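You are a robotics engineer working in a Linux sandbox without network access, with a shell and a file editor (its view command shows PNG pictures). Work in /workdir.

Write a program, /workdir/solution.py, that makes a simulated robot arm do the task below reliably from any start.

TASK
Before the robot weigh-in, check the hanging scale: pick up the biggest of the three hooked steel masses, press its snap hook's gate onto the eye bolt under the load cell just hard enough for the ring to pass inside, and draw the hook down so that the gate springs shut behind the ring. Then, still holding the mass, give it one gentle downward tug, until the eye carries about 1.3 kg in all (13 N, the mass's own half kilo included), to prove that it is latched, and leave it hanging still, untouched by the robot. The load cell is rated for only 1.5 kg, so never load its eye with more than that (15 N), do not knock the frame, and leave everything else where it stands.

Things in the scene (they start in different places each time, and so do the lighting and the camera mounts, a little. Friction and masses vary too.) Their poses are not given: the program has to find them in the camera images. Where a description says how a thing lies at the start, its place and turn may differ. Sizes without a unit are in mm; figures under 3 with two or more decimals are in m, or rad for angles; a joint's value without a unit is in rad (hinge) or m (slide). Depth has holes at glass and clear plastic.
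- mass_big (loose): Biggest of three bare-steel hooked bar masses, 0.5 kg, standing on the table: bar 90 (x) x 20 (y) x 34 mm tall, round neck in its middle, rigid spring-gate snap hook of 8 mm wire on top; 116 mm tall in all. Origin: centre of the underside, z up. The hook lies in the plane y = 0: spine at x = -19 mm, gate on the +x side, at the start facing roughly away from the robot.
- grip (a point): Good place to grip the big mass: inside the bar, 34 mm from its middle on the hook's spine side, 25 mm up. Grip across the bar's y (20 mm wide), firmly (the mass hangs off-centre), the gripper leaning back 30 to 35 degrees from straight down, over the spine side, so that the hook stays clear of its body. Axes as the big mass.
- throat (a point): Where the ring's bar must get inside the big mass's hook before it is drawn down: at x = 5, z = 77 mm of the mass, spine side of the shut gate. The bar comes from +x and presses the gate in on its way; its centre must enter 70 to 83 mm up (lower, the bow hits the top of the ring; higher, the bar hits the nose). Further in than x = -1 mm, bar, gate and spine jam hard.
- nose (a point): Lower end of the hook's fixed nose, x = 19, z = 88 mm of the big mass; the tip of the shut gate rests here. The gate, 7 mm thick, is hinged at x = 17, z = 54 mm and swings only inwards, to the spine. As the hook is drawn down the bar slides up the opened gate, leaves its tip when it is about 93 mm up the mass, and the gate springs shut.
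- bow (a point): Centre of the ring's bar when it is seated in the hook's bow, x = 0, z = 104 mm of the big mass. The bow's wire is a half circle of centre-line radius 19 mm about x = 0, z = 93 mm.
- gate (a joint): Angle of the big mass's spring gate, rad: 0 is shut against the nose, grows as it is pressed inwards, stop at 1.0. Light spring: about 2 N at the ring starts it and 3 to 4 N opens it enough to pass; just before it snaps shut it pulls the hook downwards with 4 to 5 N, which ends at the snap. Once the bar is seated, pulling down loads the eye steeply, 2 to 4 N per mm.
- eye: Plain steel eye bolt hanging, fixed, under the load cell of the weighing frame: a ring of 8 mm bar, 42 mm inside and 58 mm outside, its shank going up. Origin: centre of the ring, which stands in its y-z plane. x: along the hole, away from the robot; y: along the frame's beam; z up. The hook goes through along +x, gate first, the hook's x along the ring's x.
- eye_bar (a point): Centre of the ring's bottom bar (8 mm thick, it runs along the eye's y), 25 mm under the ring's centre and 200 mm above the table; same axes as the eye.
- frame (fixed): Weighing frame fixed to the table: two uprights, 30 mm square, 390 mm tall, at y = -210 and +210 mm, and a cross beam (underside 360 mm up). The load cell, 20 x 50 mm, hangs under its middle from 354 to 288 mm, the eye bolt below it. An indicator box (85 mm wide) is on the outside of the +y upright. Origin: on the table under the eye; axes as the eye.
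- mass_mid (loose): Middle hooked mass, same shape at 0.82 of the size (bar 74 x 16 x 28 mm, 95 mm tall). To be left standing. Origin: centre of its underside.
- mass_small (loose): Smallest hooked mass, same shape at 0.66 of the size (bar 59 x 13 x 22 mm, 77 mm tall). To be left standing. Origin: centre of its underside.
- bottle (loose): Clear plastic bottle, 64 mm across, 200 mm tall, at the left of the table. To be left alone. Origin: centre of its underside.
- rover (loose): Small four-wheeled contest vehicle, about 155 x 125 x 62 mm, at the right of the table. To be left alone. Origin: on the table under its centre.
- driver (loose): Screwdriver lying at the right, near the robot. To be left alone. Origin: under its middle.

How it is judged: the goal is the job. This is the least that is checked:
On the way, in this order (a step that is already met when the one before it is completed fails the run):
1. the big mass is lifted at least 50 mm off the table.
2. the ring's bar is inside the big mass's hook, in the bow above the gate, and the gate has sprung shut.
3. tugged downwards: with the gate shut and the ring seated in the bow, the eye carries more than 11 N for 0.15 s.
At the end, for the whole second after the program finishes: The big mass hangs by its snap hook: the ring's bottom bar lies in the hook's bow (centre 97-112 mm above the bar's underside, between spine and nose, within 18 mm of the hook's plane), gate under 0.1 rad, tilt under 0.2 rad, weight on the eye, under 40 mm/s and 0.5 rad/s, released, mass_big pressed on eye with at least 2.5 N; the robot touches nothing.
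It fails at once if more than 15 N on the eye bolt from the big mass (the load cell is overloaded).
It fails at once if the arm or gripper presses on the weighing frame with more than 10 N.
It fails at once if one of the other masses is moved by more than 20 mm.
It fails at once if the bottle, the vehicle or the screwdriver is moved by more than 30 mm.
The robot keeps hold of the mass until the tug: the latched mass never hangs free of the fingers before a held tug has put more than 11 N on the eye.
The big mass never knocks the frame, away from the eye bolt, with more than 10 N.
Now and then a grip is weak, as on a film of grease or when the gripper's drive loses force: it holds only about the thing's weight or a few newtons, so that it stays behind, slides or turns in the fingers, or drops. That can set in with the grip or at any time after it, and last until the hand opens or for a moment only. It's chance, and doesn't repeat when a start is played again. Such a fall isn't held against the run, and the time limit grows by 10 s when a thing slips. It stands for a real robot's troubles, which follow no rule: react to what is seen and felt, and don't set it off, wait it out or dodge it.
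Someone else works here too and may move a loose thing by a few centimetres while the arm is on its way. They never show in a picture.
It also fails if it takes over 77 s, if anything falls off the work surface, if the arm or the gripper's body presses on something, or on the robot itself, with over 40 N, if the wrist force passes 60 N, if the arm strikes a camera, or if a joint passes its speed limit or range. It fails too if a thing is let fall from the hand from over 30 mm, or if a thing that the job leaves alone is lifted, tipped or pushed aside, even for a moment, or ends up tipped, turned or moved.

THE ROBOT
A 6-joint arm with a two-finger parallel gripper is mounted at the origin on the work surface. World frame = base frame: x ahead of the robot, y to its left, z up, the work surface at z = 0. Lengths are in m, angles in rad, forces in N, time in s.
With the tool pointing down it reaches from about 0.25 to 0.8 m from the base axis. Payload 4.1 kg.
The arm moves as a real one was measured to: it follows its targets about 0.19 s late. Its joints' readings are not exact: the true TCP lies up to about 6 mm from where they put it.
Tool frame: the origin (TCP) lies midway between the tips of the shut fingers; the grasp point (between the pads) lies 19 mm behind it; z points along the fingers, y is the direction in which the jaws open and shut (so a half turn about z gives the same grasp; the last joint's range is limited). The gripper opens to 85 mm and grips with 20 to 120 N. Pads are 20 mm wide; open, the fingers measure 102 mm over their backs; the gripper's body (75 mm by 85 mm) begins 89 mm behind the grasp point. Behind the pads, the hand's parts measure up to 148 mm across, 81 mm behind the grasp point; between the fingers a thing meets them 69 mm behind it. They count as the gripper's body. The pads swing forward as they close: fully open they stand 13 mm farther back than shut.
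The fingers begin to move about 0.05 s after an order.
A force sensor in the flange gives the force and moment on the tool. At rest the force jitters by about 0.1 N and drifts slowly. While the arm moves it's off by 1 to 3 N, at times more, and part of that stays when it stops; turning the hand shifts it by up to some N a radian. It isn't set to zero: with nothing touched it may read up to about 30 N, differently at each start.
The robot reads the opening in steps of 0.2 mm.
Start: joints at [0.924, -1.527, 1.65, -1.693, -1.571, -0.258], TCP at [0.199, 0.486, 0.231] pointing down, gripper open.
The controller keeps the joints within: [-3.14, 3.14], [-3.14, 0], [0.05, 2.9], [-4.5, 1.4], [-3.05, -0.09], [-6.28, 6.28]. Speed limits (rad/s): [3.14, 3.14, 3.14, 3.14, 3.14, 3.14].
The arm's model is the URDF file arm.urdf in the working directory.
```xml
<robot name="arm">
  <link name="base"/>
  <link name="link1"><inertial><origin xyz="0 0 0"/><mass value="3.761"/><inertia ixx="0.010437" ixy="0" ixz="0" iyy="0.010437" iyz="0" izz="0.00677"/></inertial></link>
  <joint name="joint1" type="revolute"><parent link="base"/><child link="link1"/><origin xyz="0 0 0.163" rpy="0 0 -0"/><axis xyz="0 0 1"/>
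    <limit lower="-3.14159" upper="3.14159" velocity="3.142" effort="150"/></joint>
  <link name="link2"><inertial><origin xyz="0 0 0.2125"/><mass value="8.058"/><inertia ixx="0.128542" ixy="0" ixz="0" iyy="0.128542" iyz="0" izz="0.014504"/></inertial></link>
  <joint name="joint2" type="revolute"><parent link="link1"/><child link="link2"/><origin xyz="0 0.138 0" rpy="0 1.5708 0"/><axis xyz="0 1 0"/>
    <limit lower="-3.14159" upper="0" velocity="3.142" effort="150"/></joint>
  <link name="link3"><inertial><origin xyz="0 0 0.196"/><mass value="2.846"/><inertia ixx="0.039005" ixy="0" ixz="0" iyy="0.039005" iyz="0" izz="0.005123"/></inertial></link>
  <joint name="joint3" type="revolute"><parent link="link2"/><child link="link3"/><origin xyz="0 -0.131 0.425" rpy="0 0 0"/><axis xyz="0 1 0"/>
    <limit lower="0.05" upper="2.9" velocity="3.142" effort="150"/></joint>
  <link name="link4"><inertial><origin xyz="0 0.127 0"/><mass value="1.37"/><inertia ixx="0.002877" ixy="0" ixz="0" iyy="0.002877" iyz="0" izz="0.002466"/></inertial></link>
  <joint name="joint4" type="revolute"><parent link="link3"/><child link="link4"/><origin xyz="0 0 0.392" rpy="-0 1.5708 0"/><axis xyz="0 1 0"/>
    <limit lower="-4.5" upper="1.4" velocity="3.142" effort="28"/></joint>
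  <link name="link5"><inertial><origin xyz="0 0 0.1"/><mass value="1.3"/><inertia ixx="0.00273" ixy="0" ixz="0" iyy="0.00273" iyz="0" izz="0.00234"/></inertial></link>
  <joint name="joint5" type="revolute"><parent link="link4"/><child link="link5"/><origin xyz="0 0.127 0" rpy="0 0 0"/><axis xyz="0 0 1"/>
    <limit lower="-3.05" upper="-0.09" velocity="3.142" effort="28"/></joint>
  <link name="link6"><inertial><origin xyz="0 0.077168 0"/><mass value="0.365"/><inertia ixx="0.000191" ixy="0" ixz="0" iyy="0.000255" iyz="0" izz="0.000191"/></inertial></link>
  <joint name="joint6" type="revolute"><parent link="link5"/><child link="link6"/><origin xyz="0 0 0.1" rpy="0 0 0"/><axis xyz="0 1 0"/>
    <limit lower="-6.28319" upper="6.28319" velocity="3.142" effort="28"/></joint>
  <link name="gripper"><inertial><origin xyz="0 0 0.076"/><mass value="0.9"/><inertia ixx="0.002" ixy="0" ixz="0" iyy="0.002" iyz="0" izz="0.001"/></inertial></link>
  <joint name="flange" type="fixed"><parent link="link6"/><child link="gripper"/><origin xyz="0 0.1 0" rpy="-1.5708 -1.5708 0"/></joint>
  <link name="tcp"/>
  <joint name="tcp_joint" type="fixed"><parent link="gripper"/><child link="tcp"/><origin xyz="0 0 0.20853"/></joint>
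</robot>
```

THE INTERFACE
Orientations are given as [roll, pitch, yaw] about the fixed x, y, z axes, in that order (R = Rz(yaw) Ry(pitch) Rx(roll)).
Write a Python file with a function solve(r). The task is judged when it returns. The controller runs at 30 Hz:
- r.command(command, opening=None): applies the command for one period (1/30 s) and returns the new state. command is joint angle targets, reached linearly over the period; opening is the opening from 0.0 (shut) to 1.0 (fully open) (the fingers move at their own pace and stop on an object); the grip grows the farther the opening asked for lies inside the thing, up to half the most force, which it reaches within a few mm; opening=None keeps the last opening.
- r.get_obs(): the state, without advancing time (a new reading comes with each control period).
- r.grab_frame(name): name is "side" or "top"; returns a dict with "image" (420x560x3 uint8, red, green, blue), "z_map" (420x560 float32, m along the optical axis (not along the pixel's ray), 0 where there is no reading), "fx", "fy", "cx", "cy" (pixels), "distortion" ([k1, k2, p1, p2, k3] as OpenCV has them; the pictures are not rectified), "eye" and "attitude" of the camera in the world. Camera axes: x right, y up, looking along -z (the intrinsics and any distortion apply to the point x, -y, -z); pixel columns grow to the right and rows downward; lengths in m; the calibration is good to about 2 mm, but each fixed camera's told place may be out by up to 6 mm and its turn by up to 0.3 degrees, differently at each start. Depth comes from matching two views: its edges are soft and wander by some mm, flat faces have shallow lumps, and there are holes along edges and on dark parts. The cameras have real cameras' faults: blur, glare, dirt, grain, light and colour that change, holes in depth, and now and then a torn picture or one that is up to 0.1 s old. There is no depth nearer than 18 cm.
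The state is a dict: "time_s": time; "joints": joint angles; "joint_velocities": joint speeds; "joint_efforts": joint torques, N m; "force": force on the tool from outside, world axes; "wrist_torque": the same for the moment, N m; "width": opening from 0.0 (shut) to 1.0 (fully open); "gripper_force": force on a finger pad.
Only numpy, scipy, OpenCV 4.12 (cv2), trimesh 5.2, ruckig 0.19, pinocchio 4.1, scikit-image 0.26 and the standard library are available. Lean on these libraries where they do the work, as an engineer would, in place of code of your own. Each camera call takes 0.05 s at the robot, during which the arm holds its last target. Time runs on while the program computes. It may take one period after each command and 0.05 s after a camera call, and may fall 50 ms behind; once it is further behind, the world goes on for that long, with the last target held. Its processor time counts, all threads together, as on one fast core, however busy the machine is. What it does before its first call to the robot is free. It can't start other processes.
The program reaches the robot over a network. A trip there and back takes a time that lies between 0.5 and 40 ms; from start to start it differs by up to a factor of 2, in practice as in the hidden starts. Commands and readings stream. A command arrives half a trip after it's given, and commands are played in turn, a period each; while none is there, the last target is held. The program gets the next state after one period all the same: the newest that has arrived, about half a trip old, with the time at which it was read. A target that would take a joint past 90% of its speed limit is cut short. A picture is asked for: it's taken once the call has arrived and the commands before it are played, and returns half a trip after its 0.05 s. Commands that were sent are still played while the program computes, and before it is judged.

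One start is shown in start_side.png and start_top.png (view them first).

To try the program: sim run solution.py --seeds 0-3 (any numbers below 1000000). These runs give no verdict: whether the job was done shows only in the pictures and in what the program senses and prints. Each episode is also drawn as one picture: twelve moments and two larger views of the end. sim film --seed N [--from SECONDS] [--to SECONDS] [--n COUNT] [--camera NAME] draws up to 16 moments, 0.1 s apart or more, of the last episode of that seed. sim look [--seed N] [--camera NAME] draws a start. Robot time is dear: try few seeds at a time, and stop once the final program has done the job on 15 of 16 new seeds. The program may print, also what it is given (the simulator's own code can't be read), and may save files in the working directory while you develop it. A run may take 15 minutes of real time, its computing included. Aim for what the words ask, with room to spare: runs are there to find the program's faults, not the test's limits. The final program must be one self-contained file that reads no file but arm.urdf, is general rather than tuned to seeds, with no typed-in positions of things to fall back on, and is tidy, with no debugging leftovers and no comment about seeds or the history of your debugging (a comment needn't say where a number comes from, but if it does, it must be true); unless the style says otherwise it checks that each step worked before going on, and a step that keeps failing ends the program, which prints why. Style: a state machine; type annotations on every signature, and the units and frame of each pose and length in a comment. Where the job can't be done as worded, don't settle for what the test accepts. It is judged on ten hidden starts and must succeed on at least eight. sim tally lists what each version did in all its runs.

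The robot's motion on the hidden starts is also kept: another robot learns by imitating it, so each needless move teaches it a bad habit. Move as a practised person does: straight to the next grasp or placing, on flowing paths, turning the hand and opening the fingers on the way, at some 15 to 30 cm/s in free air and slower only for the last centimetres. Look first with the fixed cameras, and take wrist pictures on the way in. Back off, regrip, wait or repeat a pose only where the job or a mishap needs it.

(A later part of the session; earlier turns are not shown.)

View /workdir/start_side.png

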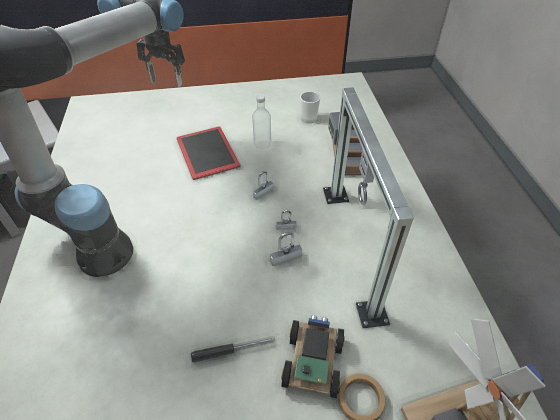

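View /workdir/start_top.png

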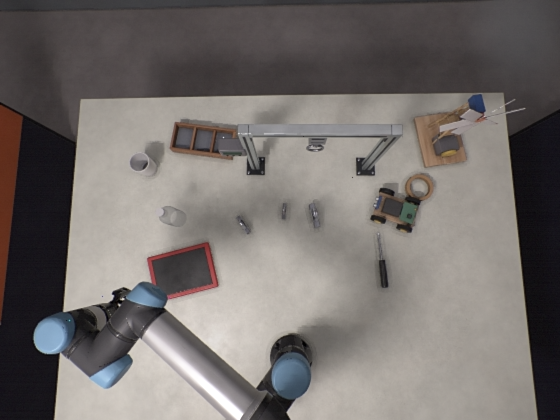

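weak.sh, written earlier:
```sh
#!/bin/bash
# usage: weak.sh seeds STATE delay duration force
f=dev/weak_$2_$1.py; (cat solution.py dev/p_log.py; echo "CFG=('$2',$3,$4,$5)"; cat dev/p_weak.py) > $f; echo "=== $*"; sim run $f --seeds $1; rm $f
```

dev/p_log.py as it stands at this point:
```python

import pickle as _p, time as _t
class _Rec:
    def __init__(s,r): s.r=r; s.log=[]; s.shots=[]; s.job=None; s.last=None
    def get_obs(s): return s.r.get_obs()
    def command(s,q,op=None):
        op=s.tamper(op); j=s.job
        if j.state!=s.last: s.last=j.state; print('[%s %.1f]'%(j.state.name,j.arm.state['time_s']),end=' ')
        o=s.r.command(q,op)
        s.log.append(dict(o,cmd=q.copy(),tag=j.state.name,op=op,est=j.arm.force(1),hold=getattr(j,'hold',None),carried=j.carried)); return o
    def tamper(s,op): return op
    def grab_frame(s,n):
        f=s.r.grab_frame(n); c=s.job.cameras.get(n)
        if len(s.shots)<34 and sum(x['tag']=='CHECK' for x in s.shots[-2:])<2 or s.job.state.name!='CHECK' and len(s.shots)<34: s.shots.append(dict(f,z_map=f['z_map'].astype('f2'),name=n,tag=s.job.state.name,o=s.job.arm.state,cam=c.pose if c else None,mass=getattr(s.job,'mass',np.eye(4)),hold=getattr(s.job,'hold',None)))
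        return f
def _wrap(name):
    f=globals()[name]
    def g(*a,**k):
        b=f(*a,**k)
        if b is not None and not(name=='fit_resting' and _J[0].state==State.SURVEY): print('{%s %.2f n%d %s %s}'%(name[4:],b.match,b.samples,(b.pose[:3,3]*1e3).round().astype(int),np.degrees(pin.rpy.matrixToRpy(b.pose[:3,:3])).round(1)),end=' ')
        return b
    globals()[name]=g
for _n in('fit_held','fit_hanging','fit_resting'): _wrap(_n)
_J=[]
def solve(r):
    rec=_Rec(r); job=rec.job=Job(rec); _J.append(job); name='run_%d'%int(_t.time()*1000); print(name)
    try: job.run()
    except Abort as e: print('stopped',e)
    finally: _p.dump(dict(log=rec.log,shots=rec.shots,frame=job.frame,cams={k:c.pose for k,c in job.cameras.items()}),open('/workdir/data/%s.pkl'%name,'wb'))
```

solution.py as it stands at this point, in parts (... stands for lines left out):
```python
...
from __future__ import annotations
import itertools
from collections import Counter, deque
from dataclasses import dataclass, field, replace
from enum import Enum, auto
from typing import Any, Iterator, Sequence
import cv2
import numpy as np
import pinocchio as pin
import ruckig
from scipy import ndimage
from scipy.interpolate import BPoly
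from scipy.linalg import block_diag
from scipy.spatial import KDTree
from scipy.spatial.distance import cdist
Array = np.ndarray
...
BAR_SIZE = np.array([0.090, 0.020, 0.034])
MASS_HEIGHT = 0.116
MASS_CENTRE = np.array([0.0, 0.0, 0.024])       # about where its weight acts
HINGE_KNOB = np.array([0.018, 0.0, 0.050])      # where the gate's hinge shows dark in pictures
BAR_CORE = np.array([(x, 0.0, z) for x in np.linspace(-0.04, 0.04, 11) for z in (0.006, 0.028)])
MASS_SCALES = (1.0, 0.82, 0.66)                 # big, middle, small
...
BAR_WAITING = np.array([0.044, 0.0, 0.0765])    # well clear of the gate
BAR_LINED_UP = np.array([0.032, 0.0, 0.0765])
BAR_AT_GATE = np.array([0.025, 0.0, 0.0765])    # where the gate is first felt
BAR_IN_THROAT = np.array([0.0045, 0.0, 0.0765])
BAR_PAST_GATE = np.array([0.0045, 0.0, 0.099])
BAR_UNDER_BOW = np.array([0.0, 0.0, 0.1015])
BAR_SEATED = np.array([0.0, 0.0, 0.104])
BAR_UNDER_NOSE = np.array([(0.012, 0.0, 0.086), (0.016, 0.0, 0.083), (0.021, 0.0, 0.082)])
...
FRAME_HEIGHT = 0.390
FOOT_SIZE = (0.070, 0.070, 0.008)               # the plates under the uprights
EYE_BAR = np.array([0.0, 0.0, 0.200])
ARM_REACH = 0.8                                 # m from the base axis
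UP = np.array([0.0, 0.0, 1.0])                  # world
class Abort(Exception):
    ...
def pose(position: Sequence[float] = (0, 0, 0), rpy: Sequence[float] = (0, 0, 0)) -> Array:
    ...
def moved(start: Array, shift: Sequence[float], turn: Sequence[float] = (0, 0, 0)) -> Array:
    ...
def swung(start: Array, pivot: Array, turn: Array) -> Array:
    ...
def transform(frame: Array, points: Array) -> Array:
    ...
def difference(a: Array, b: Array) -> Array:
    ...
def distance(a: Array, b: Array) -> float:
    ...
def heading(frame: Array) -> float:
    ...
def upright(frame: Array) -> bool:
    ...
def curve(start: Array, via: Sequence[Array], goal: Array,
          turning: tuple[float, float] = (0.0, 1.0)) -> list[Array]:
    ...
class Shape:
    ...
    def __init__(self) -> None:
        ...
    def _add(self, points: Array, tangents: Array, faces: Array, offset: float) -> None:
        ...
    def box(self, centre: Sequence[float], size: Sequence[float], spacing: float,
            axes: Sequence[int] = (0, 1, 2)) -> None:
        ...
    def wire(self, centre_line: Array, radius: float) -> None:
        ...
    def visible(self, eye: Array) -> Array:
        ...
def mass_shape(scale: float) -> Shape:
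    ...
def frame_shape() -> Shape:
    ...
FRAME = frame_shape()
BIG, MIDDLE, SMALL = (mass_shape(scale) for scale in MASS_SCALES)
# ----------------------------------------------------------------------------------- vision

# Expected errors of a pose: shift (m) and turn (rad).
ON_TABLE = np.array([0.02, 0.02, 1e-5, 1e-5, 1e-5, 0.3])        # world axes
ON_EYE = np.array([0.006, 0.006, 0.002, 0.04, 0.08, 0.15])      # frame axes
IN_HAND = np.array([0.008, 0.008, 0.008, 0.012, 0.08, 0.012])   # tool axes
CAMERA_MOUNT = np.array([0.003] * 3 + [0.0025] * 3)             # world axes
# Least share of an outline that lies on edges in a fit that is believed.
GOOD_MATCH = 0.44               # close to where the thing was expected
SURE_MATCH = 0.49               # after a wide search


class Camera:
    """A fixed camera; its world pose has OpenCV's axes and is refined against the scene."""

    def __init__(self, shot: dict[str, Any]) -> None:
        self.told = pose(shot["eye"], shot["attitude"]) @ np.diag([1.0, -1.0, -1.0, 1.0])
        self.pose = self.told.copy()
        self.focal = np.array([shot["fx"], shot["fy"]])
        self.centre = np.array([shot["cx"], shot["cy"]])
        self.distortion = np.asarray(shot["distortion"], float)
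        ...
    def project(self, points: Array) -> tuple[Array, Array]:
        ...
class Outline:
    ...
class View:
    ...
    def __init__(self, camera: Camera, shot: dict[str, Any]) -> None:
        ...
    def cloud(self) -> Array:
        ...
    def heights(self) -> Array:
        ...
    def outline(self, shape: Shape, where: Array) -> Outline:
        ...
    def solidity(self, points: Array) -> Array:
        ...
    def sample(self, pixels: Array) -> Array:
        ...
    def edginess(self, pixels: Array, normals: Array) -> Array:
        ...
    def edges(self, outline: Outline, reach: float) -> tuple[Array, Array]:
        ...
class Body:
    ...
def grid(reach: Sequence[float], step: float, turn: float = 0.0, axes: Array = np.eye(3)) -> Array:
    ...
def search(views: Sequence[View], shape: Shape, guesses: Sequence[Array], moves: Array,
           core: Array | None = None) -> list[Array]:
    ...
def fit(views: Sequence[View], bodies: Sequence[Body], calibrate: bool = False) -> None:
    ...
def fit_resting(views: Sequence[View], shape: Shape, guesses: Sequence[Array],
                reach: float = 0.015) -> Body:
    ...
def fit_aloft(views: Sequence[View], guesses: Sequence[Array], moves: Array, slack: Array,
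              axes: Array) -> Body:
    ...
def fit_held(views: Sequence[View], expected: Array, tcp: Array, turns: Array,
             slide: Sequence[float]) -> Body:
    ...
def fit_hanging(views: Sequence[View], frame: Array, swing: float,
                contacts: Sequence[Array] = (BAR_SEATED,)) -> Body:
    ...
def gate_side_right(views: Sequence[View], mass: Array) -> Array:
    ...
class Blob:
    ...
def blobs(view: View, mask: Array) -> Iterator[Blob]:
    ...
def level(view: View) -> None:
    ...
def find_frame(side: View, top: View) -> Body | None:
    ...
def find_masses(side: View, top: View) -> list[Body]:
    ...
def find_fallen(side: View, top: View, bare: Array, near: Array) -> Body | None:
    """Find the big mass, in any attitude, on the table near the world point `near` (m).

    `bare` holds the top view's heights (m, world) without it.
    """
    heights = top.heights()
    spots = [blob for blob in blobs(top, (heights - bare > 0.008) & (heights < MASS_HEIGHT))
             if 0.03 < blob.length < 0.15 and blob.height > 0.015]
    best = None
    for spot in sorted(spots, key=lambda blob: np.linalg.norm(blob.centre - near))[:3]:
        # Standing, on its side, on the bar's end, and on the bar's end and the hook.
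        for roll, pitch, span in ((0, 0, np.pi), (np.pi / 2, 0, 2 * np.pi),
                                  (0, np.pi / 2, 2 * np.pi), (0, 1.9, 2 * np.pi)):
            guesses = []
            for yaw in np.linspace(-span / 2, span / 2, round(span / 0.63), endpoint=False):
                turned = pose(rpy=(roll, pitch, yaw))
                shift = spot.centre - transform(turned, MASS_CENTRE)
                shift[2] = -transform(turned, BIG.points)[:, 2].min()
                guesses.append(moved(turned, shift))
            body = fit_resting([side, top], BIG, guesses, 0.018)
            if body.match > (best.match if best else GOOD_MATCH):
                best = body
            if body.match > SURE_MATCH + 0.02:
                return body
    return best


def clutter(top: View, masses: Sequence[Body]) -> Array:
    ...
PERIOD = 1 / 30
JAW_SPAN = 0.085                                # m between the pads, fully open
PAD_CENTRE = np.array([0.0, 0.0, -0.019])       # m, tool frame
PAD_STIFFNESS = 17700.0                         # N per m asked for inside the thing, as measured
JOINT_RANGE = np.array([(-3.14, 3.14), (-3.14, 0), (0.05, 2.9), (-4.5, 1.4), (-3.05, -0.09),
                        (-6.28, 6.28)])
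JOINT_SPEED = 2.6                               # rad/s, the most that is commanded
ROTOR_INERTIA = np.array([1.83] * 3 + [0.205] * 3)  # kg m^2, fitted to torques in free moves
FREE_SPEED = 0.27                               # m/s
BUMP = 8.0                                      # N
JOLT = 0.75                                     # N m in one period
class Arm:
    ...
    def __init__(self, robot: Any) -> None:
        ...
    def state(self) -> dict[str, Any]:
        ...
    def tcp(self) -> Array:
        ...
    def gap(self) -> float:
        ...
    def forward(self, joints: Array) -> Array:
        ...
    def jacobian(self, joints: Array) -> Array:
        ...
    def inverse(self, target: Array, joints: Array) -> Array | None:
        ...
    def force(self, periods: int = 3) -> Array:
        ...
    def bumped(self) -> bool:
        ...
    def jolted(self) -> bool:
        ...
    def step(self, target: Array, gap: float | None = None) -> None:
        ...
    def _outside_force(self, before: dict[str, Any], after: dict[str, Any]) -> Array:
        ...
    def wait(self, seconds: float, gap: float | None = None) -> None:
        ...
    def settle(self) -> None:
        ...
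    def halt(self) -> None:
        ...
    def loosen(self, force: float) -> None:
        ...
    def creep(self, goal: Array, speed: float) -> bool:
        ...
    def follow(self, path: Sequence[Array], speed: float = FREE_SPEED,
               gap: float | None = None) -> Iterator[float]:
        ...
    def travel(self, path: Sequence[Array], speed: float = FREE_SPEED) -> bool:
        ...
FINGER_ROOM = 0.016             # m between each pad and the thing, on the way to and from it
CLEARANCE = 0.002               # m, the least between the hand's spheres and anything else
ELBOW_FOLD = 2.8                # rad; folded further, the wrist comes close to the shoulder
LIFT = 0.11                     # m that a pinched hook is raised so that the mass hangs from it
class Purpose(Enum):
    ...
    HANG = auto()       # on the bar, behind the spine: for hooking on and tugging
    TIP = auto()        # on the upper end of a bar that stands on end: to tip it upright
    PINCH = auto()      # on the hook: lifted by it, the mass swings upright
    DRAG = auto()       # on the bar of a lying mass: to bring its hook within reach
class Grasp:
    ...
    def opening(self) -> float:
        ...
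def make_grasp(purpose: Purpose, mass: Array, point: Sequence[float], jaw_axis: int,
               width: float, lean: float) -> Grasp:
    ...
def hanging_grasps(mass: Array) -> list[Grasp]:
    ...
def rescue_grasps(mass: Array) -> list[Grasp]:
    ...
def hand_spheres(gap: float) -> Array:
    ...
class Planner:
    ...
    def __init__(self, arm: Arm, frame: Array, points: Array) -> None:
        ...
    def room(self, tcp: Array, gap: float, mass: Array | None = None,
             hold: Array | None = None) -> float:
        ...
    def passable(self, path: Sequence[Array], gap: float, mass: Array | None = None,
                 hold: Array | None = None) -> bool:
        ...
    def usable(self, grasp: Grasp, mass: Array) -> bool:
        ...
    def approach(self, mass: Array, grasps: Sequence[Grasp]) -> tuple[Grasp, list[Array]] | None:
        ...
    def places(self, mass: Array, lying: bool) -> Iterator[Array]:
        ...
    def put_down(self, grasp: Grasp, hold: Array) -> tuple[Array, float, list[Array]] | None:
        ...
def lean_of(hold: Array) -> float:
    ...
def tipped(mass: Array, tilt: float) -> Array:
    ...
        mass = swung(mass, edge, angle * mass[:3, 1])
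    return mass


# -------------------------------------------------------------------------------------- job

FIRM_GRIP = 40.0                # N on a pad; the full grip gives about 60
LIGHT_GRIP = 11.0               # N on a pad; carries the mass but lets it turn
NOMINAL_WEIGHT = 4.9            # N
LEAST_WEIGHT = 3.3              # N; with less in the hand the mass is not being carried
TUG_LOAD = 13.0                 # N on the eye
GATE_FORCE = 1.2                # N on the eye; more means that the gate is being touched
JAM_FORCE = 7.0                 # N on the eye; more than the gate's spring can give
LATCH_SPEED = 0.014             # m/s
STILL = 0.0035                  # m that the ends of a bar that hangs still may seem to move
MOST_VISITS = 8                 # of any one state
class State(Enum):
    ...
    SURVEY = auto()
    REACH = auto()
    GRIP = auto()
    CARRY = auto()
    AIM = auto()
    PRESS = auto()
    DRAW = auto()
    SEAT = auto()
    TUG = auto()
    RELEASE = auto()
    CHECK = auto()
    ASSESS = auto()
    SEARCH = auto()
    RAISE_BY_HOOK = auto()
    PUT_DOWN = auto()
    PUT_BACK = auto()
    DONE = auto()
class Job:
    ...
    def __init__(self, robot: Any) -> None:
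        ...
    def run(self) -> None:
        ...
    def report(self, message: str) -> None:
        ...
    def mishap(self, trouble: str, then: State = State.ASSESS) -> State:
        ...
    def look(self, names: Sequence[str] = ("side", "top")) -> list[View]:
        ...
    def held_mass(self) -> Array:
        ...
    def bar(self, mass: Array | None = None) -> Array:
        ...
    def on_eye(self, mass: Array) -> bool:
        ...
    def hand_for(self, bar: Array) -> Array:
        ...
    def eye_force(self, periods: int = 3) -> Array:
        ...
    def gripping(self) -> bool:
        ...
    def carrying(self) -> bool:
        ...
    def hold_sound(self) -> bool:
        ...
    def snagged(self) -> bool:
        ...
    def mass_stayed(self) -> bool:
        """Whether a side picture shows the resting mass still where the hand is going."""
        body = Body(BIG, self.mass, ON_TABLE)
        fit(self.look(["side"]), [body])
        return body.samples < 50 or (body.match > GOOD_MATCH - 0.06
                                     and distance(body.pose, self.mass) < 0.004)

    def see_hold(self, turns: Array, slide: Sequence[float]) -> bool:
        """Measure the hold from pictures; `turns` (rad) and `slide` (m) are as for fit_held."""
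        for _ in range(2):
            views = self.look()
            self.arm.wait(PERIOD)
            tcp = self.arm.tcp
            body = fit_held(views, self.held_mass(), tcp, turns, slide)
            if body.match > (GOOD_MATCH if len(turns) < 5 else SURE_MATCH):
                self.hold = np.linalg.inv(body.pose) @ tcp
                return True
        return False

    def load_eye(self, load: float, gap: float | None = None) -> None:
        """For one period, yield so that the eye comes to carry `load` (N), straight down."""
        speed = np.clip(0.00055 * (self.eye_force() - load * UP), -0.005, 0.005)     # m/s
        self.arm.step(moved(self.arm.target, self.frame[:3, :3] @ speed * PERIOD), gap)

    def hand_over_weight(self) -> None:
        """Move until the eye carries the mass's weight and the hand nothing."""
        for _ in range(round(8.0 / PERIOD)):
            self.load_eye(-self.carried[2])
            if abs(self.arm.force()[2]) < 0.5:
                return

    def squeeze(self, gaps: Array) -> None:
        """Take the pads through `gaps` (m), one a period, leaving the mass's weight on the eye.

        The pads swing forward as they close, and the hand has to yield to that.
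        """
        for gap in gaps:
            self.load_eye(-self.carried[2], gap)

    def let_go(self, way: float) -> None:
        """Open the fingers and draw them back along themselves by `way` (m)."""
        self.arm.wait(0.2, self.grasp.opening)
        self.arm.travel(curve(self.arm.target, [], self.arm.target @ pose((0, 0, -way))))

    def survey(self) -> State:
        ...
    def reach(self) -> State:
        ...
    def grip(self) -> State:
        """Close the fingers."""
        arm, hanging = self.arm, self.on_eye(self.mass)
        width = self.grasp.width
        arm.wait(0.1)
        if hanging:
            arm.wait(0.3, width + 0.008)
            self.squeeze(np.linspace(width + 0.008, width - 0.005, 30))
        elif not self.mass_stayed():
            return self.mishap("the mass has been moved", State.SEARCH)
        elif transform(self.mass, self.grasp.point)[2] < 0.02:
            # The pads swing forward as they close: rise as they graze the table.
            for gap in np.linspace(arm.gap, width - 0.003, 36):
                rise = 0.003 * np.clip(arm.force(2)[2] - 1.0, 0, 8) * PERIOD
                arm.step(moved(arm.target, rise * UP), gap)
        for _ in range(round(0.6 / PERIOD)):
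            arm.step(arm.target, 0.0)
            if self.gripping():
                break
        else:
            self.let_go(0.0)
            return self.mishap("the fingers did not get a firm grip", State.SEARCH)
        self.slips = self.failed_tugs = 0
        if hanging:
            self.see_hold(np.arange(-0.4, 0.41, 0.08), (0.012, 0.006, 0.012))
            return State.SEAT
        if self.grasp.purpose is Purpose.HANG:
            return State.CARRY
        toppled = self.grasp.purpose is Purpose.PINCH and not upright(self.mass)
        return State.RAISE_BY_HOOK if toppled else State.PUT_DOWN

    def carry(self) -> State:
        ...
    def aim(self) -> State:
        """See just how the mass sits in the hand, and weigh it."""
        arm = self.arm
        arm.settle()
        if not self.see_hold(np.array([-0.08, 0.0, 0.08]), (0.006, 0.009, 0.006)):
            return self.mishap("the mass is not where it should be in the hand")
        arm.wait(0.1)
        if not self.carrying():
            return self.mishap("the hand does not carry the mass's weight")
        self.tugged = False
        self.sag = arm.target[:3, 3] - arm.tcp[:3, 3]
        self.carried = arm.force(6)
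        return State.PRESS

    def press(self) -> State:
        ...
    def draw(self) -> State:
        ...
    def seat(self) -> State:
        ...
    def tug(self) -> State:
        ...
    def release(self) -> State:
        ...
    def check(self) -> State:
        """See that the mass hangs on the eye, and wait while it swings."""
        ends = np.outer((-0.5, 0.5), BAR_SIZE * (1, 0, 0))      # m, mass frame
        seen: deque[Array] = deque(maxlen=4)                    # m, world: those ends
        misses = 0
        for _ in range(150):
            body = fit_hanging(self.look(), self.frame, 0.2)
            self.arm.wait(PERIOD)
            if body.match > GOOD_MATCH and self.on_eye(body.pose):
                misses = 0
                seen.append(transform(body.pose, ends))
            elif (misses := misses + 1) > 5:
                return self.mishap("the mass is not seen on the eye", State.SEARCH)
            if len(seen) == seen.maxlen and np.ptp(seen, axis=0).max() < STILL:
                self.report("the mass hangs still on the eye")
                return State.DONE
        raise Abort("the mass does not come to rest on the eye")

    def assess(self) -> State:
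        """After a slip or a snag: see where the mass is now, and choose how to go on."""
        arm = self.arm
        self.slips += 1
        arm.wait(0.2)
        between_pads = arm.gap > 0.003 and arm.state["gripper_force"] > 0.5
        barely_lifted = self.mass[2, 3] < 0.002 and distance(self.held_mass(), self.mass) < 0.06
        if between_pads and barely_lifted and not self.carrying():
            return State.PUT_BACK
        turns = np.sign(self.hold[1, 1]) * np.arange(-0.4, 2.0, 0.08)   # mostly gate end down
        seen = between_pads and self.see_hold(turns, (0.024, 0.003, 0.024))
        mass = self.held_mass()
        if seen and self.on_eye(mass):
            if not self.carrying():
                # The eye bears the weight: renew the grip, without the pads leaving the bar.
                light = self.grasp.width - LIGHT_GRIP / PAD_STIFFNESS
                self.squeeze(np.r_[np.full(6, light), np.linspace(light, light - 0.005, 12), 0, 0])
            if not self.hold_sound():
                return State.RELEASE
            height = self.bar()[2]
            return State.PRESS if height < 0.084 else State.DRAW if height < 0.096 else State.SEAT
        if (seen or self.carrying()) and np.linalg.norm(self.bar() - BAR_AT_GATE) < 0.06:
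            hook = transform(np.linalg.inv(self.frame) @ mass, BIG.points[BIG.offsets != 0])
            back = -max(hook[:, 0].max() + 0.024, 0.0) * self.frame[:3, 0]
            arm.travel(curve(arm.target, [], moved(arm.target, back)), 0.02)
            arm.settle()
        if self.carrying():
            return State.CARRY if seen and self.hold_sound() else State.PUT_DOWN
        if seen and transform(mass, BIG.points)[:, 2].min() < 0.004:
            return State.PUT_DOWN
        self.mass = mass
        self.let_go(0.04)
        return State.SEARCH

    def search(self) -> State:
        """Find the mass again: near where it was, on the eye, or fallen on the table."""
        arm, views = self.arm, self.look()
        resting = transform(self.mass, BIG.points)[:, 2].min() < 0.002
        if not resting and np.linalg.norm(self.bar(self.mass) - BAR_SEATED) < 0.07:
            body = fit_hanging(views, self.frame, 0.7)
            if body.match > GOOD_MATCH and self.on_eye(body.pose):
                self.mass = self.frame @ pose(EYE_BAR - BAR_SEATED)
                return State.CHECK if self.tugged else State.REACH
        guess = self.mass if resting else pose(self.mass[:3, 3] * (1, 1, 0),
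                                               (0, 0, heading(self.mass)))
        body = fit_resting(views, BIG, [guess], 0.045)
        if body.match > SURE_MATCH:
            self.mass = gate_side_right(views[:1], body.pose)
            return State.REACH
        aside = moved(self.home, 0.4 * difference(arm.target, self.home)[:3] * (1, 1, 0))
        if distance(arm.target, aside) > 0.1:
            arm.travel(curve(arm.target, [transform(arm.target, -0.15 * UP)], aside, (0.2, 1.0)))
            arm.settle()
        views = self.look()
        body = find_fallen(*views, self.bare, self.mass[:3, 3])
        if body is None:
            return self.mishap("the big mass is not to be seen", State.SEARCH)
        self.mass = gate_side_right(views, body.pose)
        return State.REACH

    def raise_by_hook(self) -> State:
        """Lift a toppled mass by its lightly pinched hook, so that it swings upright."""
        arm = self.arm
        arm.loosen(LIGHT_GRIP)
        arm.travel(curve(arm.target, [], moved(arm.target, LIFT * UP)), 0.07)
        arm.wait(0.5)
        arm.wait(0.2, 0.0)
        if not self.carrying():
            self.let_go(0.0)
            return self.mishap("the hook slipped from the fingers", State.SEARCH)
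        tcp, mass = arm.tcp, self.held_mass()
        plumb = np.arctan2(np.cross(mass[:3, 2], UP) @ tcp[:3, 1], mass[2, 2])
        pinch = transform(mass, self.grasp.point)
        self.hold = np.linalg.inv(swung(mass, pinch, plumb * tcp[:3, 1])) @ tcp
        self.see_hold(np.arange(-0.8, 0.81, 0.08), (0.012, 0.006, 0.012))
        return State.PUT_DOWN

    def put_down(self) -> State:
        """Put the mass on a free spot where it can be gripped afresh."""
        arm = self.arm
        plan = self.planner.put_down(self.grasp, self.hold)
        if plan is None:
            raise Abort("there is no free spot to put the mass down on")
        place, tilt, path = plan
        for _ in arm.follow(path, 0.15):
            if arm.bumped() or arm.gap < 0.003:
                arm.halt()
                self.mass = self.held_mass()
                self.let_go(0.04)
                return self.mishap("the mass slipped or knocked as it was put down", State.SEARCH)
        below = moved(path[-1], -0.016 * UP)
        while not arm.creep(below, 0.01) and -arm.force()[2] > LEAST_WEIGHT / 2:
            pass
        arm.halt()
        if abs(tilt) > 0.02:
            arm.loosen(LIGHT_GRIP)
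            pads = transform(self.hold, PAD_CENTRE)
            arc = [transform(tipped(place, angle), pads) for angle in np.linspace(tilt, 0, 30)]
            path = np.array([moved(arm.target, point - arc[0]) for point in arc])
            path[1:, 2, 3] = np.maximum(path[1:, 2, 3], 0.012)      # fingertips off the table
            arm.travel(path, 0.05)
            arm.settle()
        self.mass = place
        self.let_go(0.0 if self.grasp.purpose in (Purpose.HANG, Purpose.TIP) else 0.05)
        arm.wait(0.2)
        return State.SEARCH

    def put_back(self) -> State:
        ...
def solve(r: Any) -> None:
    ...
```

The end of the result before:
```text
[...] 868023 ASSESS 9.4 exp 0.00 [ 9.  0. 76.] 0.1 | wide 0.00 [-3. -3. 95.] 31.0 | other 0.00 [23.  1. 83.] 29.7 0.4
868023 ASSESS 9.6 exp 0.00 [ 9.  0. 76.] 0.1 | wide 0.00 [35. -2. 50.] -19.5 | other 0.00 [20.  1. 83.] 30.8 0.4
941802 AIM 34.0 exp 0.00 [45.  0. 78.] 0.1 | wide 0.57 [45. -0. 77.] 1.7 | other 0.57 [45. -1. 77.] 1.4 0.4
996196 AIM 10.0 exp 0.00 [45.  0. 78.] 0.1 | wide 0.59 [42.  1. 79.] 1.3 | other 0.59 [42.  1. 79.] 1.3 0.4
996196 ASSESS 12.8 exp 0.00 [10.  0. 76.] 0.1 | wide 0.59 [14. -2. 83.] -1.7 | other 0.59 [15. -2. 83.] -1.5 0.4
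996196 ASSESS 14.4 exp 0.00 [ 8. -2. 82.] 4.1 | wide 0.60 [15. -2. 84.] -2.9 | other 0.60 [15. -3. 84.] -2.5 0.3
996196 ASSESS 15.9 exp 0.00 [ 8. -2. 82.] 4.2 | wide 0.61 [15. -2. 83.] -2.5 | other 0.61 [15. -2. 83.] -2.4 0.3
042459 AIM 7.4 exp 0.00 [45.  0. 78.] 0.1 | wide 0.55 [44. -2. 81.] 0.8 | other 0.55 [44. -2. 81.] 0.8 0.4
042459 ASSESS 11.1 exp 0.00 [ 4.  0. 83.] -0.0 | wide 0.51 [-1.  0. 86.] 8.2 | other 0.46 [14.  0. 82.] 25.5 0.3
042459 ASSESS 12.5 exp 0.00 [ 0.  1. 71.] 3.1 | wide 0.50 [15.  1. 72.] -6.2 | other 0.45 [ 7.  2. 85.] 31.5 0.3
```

```bash
cd /workdir; python3 - <<'E'
exec(open('/workdir/dev/ed.py').read())
between("    def see_hold(","    def load_eye(",'''    def see_hold(self, turns: Array, slide: Sequence[float]) -> bool:
        """Measure the hold from pictures; `turns` (rad) and `slide` (m) are as for fit_held."""
        for _ in range(2):
            views = self.look()
            self.arm.wait(PERIOD)
            body = fit_held(views, self.held_mass(), self.arm.tcp, turns, slide)
            if body.match > GOOD_MATCH:
                self.hold = np.linalg.inv(body.pose) @ self.arm.tcp
                return True
        return False

    def see_hold_on_eye(self) -> bool:
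        """Measure the hold on a mass that has slipped until the eye caught it."""
        past_nose = self.bar()[0] < 0.007
        contacts = [BAR_SEATED] if past_nose else [BAR_SEATED, *BAR_UNDER_NOSE]
        body = fit_hanging(self.look(), self.frame, 0.35, contacts)
        if body.match < FAINT_MATCH:
            return False
        self.hold = np.linalg.inv(body.pose) @ self.arm.tcp
        return True

''')
between("# Least share of an outline","\n\nclass Camera",'''# Least share of an outline that lies on edges in a fit that is believed.
FAINT_MATCH = 0.38              # where force or an earlier picture says that the thing is there
GOOD_MATCH = 0.44
SURE_MATCH = 0.49               # enough to look no further
''')
rep("body.match > GOOD_MATCH - 0.06","body.match > FAINT_MATCH")
rep("SURE_MATCH + 0.02:","SURE_MATCH:")
rep("np.array([-0.08, 0.0, 0.08]), (0.006, 0.009, 0.006)","np.arange(-0.04, 0.1, 0.04), (0.0075, 0.01, 0.0075)")
rep("np.arange(-0.8, 0.81, 0.08), (0.012, 0.006, 0.012)","np.arange(-0.9, 0.91, 0.08), (0.0125, 0.005, 0.0125)")
rep("self.see_hold(np.arange(-0.4, 0.41, 0.08), (0.012, 0.006, 0.012))","self.see_hold_on_eye()")
between("    def assess(self)","    def search(self)",'''    def assess(self) -> State:
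        """After a slip or a snag: find out what bears the mass now, and choose how to go on."""
        arm = self.arm
        self.slips += 1
        arm.wait(0.2)
        between_pads = arm.gap > 0.003 and arm.state["gripper_force"] > 0.5
        at_eye = np.linalg.norm(self.bar() - BAR_AT_GATE) < 0.06
        if between_pads and self.carrying():
            turns = np.sign(self.hold[1, 1]) * np.arange(-0.32, 2.0, 0.08)  # mostly gate end down
            seen = self.see_hold(turns, (0.025, 0.0025, 0.025))
        elif between_pads and at_eye and self.see_hold_on_eye():
            seen = True
            self.renew_grip()
        elif between_pads and self.mass[2, 3] < 0.002 and distance(self.held_mass(), self.mass) < 0.1:
            return State.PUT_BACK
        else:
            self.mass = self.held_mass()
            self.let_go(0.04)
            return State.SEARCH

        sound, height = seen and self.hold_sound(), self.bar()[2]
        if self.on_eye(self.held_mass()):
            if sound and height > 0.096:
                return State.SEAT
            if sound and self.carrying():
                return State.PRESS if height < 0.086 else State.DRAW
            return State.RELEASE
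        if at_eye:
            hook = transform(np.linalg.inv(self.frame) @ self.held_mass(),
                             BIG.points[BIG.offsets != 0])
            back = -max(hook[:, 0].max() + 0.024, 0.0) * self.frame[:3, 0]
            arm.travel(curve(arm.target, [], moved(arm.target, back)), LATCH_SPEED)
            arm.wait(0.3)
        if not self.carrying():
            return State.ASSESS
        return State.CARRY if sound else State.PUT_DOWN

''')
rep("    def let_go(self",'''    def renew_grip(self) -> None:
        """Ease the pads on the mass that the eye bears and press again, without letting go.

        If it is not latched yet, take its weight back.
        """
        light = self.grasp.width - LIGHT_GRIP / PAD_STIFFNESS       # m
        self.squeeze(np.r_[np.full(6, light), np.linspace(light, light - 0.005, 12), 0, 0])
        if self.bar()[2] < 0.096:
            above = moved(self.arm.target, 0.005 * UP)
            while self.eye_force()[2] > 0.5 and not self.arm.creep(above, 0.004):
                pass
            self.arm.wait(0.2)

    def let_go(self''')
rep("""        arm.loosen(LIGHT_GRIP)
        arm.travel(curve(arm.target, [], moved(arm.target, LIFT * UP)), 0.07)""","""        arm.loosen(PINCH_GRIP)
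        arm.travel(curve(arm.target, [], moved(arm.target, LIFT * UP)), 0.05)""")
rep("LIGHT_GRIP = 11.0               # N on a pad; carries the mass but lets it turn\n","""PINCH_GRIP = 32.0               # N on a pad; carries the mass by its hook but lets it turn
LIGHT_GRIP = 11.0               # N on a pad; lets the bar turn
""")
rep("rise = 0.003 * np.clip","rise = 0.002 * np.clip")
rep("deque(maxlen=4)                    # m","deque(maxlen=5)                    # m")
rep("""            if body.match > GOOD_MATCH and self.on_eye(body.pose):
                self.mass""","""            if body.match > FAINT_MATCH and self.on_eye(body.pose):
                self.mass""")
rep("""            if body.match > GOOD_MATCH and self.on_eye(body.pose):
                misses""","""            if body.match > FAINT_MATCH and self.on_eye(body.pose):
                misses""")
rep("fit_hanging(self.look(), self.frame, 0.2)","fit_hanging(self.look(), self.frame, 0.15)")
E
sed -i "s/        if b is not None and not(/        if b is not None and not(_J[0].state==State.CHECK and len(_C.append(1) or _C)%5!=1) and not(/; s/^_J=\[\]/_J=[];_C=[]/" dev/p_log.py
topple(){ (cat solution.py dev/p_log.py; echo "ROLL,YAW=$2,$3"; cat dev/p_topple.py) > dev/top_$1.py; sim run dev/top_$1.py --seeds $1; }
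topple 10 -0.7 0; dev/weak.sh 17 PRESS 1.8 99 2;  dev/weak.sh 18 DRAW 0.3 99 2;  dev/weak.sh 19 CARRY 1.2 0.3 4
```

```text
seed 10: ran (43.71 s, 2.51 s of it while the program computed)
  peaks (forces smoothed over 0.04 s; joint_speed as a share of its limit): {'wrist_N': 15.21, 'joint_speed': 0.52}
  printed:
    run_1799216259358
    [REACH 0.0] [GRIP 3.2] [CARRY 3.7]   8.2 s  CARRY: toppled on purpose
    [ASSESS 8.4] {resting 0.35 n266 [584 -65   0] [ 0.  -0.  -3.3]} [SEARCH 9.6] {resting 0.30 n269 [569 -25   0] [ 0.  -0.  54.8]} {resting 0.49 n297 [585 -64  10] [  90.    0. -179.]} {resting 0.29 n251 [601 -78  45] [-86.   90.    5.8]} {resting 0.30 n298 [564 -69  54] [ 180.    71.1 -113.8]} {resting 0.55 n46 [731 144   0] [0.  0.  8.4]}  12.3 s  REACH: there is no room to grip the mass
    [REACH 12.3] {resting 0.45 n72 [744 144   0] [-0.  0. 30.]} [SEARCH 13.3] {resting 0.38 n94 [734 129   0] [ -0.   -0.  -12.5]} {resting 0.38 n145 [774 119  10] [  90.     0.  -105.9]} {resting 0.38 n171 [777 133  45] [  44.2   90.  -115.4]} {resting 0.40 n148 [765 124  54] [-180.    71.1   15.8]} {resting 0.41 n97 [752 266   0] [-0.  -0.  73.3]} {resting 0.37 n169 [742 248  10] [ 90.    0.  102.6]} {resting 0.33 n90 [767 278  45] [ 82.6  90.  -33.5]} {resting 0.45 n105 [741 237  54] [ 180.    71.1 -107.7]} {resting 0.30 n272 [567 -28   0] [ 0.   0.  40.6]} {resting 0.49 n297 [585 -64  10] [ 90.  -0. 179.]} {resting 0.27 n264 [607 -80  45] [-54.4  90.   44.8]} {resting 0.27 n310 [604 -69  54] [180.   71.1 -89.7]} [REACH 15.2] [GRIP 19.8] [RAISE_BY_HOOK 21.2] {held 0.68 n168 [587   3  25] [-22.8  -0.3  -0.7]} [PUT_DOWN 25.0] {resting 0.64 n250 [558 -10   0] [-0.   0.  -0.2]} [REACH 28.9] [GRIP 31.2] [CARRY 31.7] [AIM 33.1] {held 0.64 n252 [604 -66 124] [ 0.7  1.  -9.6]} [PRESS 33.6] [DRAW 36.0]  37.2 s  DRAW: the gate has sprung shut
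    [SEAT 37.2] [TUG 37.9]  39.1 s  TUG: the eye carries 13.1 N
    [RELEASE 39.1] {hanging 0.70 n181 [649 -70  98] [ 1.4 -0.6 -9.1]} [CHECK 41.7]  42.4 s  CHECK: the mass hangs still on the eye
seed 10 drawn, picture: /workdir/pics/film_36_10.png
1 run
=== 17 PRESS 1.8 99 2
seed 17: ran (37.34 s, 0.88 s of it while the program computed)
  peaks (forces smoothed over 0.04 s; joint_speed as a share of its limit): {'wrist_N': 15.83, 'joint_speed': 0.36}
  printed:
    run_1799216323185
    [REACH 0.0] [GRIP 4.1] [CARRY 4.6] [AIM 6.2] {held 0.60 n290 [600 -47 122] [ 0.3  1.1 -3.2]} [PRESS 6.6]   8.8 s  PRESS: the mass slipped at the eye
    [ASSESS 9.0] {hanging 0.00 n256 [636 -51  95] [ -0.6   1.9 -12.7]} {resting 0.69 n200 [655 -56   0] [ -0.    0.  -12.6]} [REACH 10.2] [GRIP 12.0] [CARRY 12.5]  13.3 s  CARRY: the mass slipped on the way
    [ASSESS 13.8] {held 0.59 n229 [628 -49  94] [ 0.4 22.4 -6.8]} [PUT_DOWN 19.4] {resting 0.65 n225 [545  16   0] [-0.  -0.  -7.9]} [REACH 23.3] [GRIP 24.2] [CARRY 24.7] [AIM 26.2] {held 0.62 n266 [600 -45 122] [ 0.4  1.  -2.6]} [PRESS 26.7] [DRAW 29.1]  30.5 s  DRAW: the gate has sprung shut
    [SEAT 30.5] [TUG 31.0]  32.7 s  TUG: the eye carries 13.1 N
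    [RELEASE 32.7] {hanging 0.63 n231 [644 -49  97] [ 0.4  0.1 -3.5]} [CHECK 35.3]  36.0 s  CHECK: the mass hangs still on the eye
seed 17 drawn, picture: /workdir/pics/film_37_17.png
1 run
=== 18 DRAW 0.3 99 2
seed 18: ran (22.23 s, 0.28 s of it while the program computed)
  peaks (forces smoothed over 0.04 s; joint_speed as a share of its limit): {'wrist_N': 8.92, 'joint_speed': 0.42}; upsets: ['mass_big was moved 35 mm at 2.7 s']
  printed:
    run_1799216373723
    [REACH 0.0]   3.1 s  REACH: the mass has been moved
    {resting 0.51 n266 [510 -66   0] [0.  0.  2.9]} [GRIP 5.0] [CARRY 5.4] [AIM 7.2] {held 0.55 n271 [610  60 120] [ -0.1   0.7 -12.4]} [PRESS 7.6] [DRAW 10.1]  10.7 s  DRAW: the mass slipped or snagged as it was drawn down
    [ASSESS 10.9] {hanging 0.54 n162 [640  54  97] [  1.    8.4 -13.6]} [RELEASE 11.9] [REACH 12.7] [GRIP 13.3] {hanging 0.58 n138 [659  50  96] [  0.5  -1.4 -10.9]} [SEAT 14.8] [TUG 15.3]  17.1 s  TUG: the eye carries 13.1 N
    [RELEASE 17.1] {hanging 0.63 n156 [655  49  96] [  0.4  -0.5 -13.1]} [CHECK 19.5] {hanging 0.63 n176 [652  50  96] [  0.8   1.1 -13.2]}  20.9 s  CHECK: the mass hangs still on the eye
seed 18 drawn, picture: /workdir/pics/film_38_18.png
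1 run
=== 19 CARRY 1.2 0.3 4
seed 19: ran (32.72 s, 1.38 s of it while the program computed)
  peaks (forces smoothed over 0.04 s; joint_speed as a share of its limit): {'wrist_N': 9.02, 'joint_speed': 0.42}
  printed:
    run_1799216413884
    [REACH 0.0] [GRIP 3.7] [CARRY 4.1]   5.5 s  CARRY: the mass slipped on the way
    [ASSESS 5.9] {resting 0.28 n204 [542  86   0] [ 0.  -0.  -9.1]} [SEARCH 7.1] {resting 0.30 n238 [556 104   0] [  0.   -0.  -10.3]} {resting 0.27 n253 [555  91  10] [ 90.    0.  176.9]} {resting 0.35 n256 [537 108  45] [-172.2   90.   156.1]} {resting 0.56 n317 [525 108  54] [180.   71.1 164.2]} [REACH 9.8] [GRIP 13.2] [PUT_DOWN 13.6] {resting 0.63 n251 [524 111   0] [  0.   -0.  -14.4]} [REACH 19.0] [GRIP 19.9] [CARRY 20.4] [AIM 21.9] {held 0.60 n272 [614 102 122] [  0.1   1.2 -12.6]} [PRESS 22.4] [DRAW 24.8]  26.1 s  DRAW: the gate has sprung shut
    [SEAT 26.1] [TUG 26.7]  28.2 s  TUG: the eye carries 13.1 N
    [RELEASE 28.2] {hanging 0.65 n170 [658  89  95] [  0.6  -0.4 -13. ]} [CHECK 30.7]  31.4 s  CHECK: the mass hangs still on the eye
seed 19 drawn, picture: /workdir/pics/film_39_19.png
1 run
```

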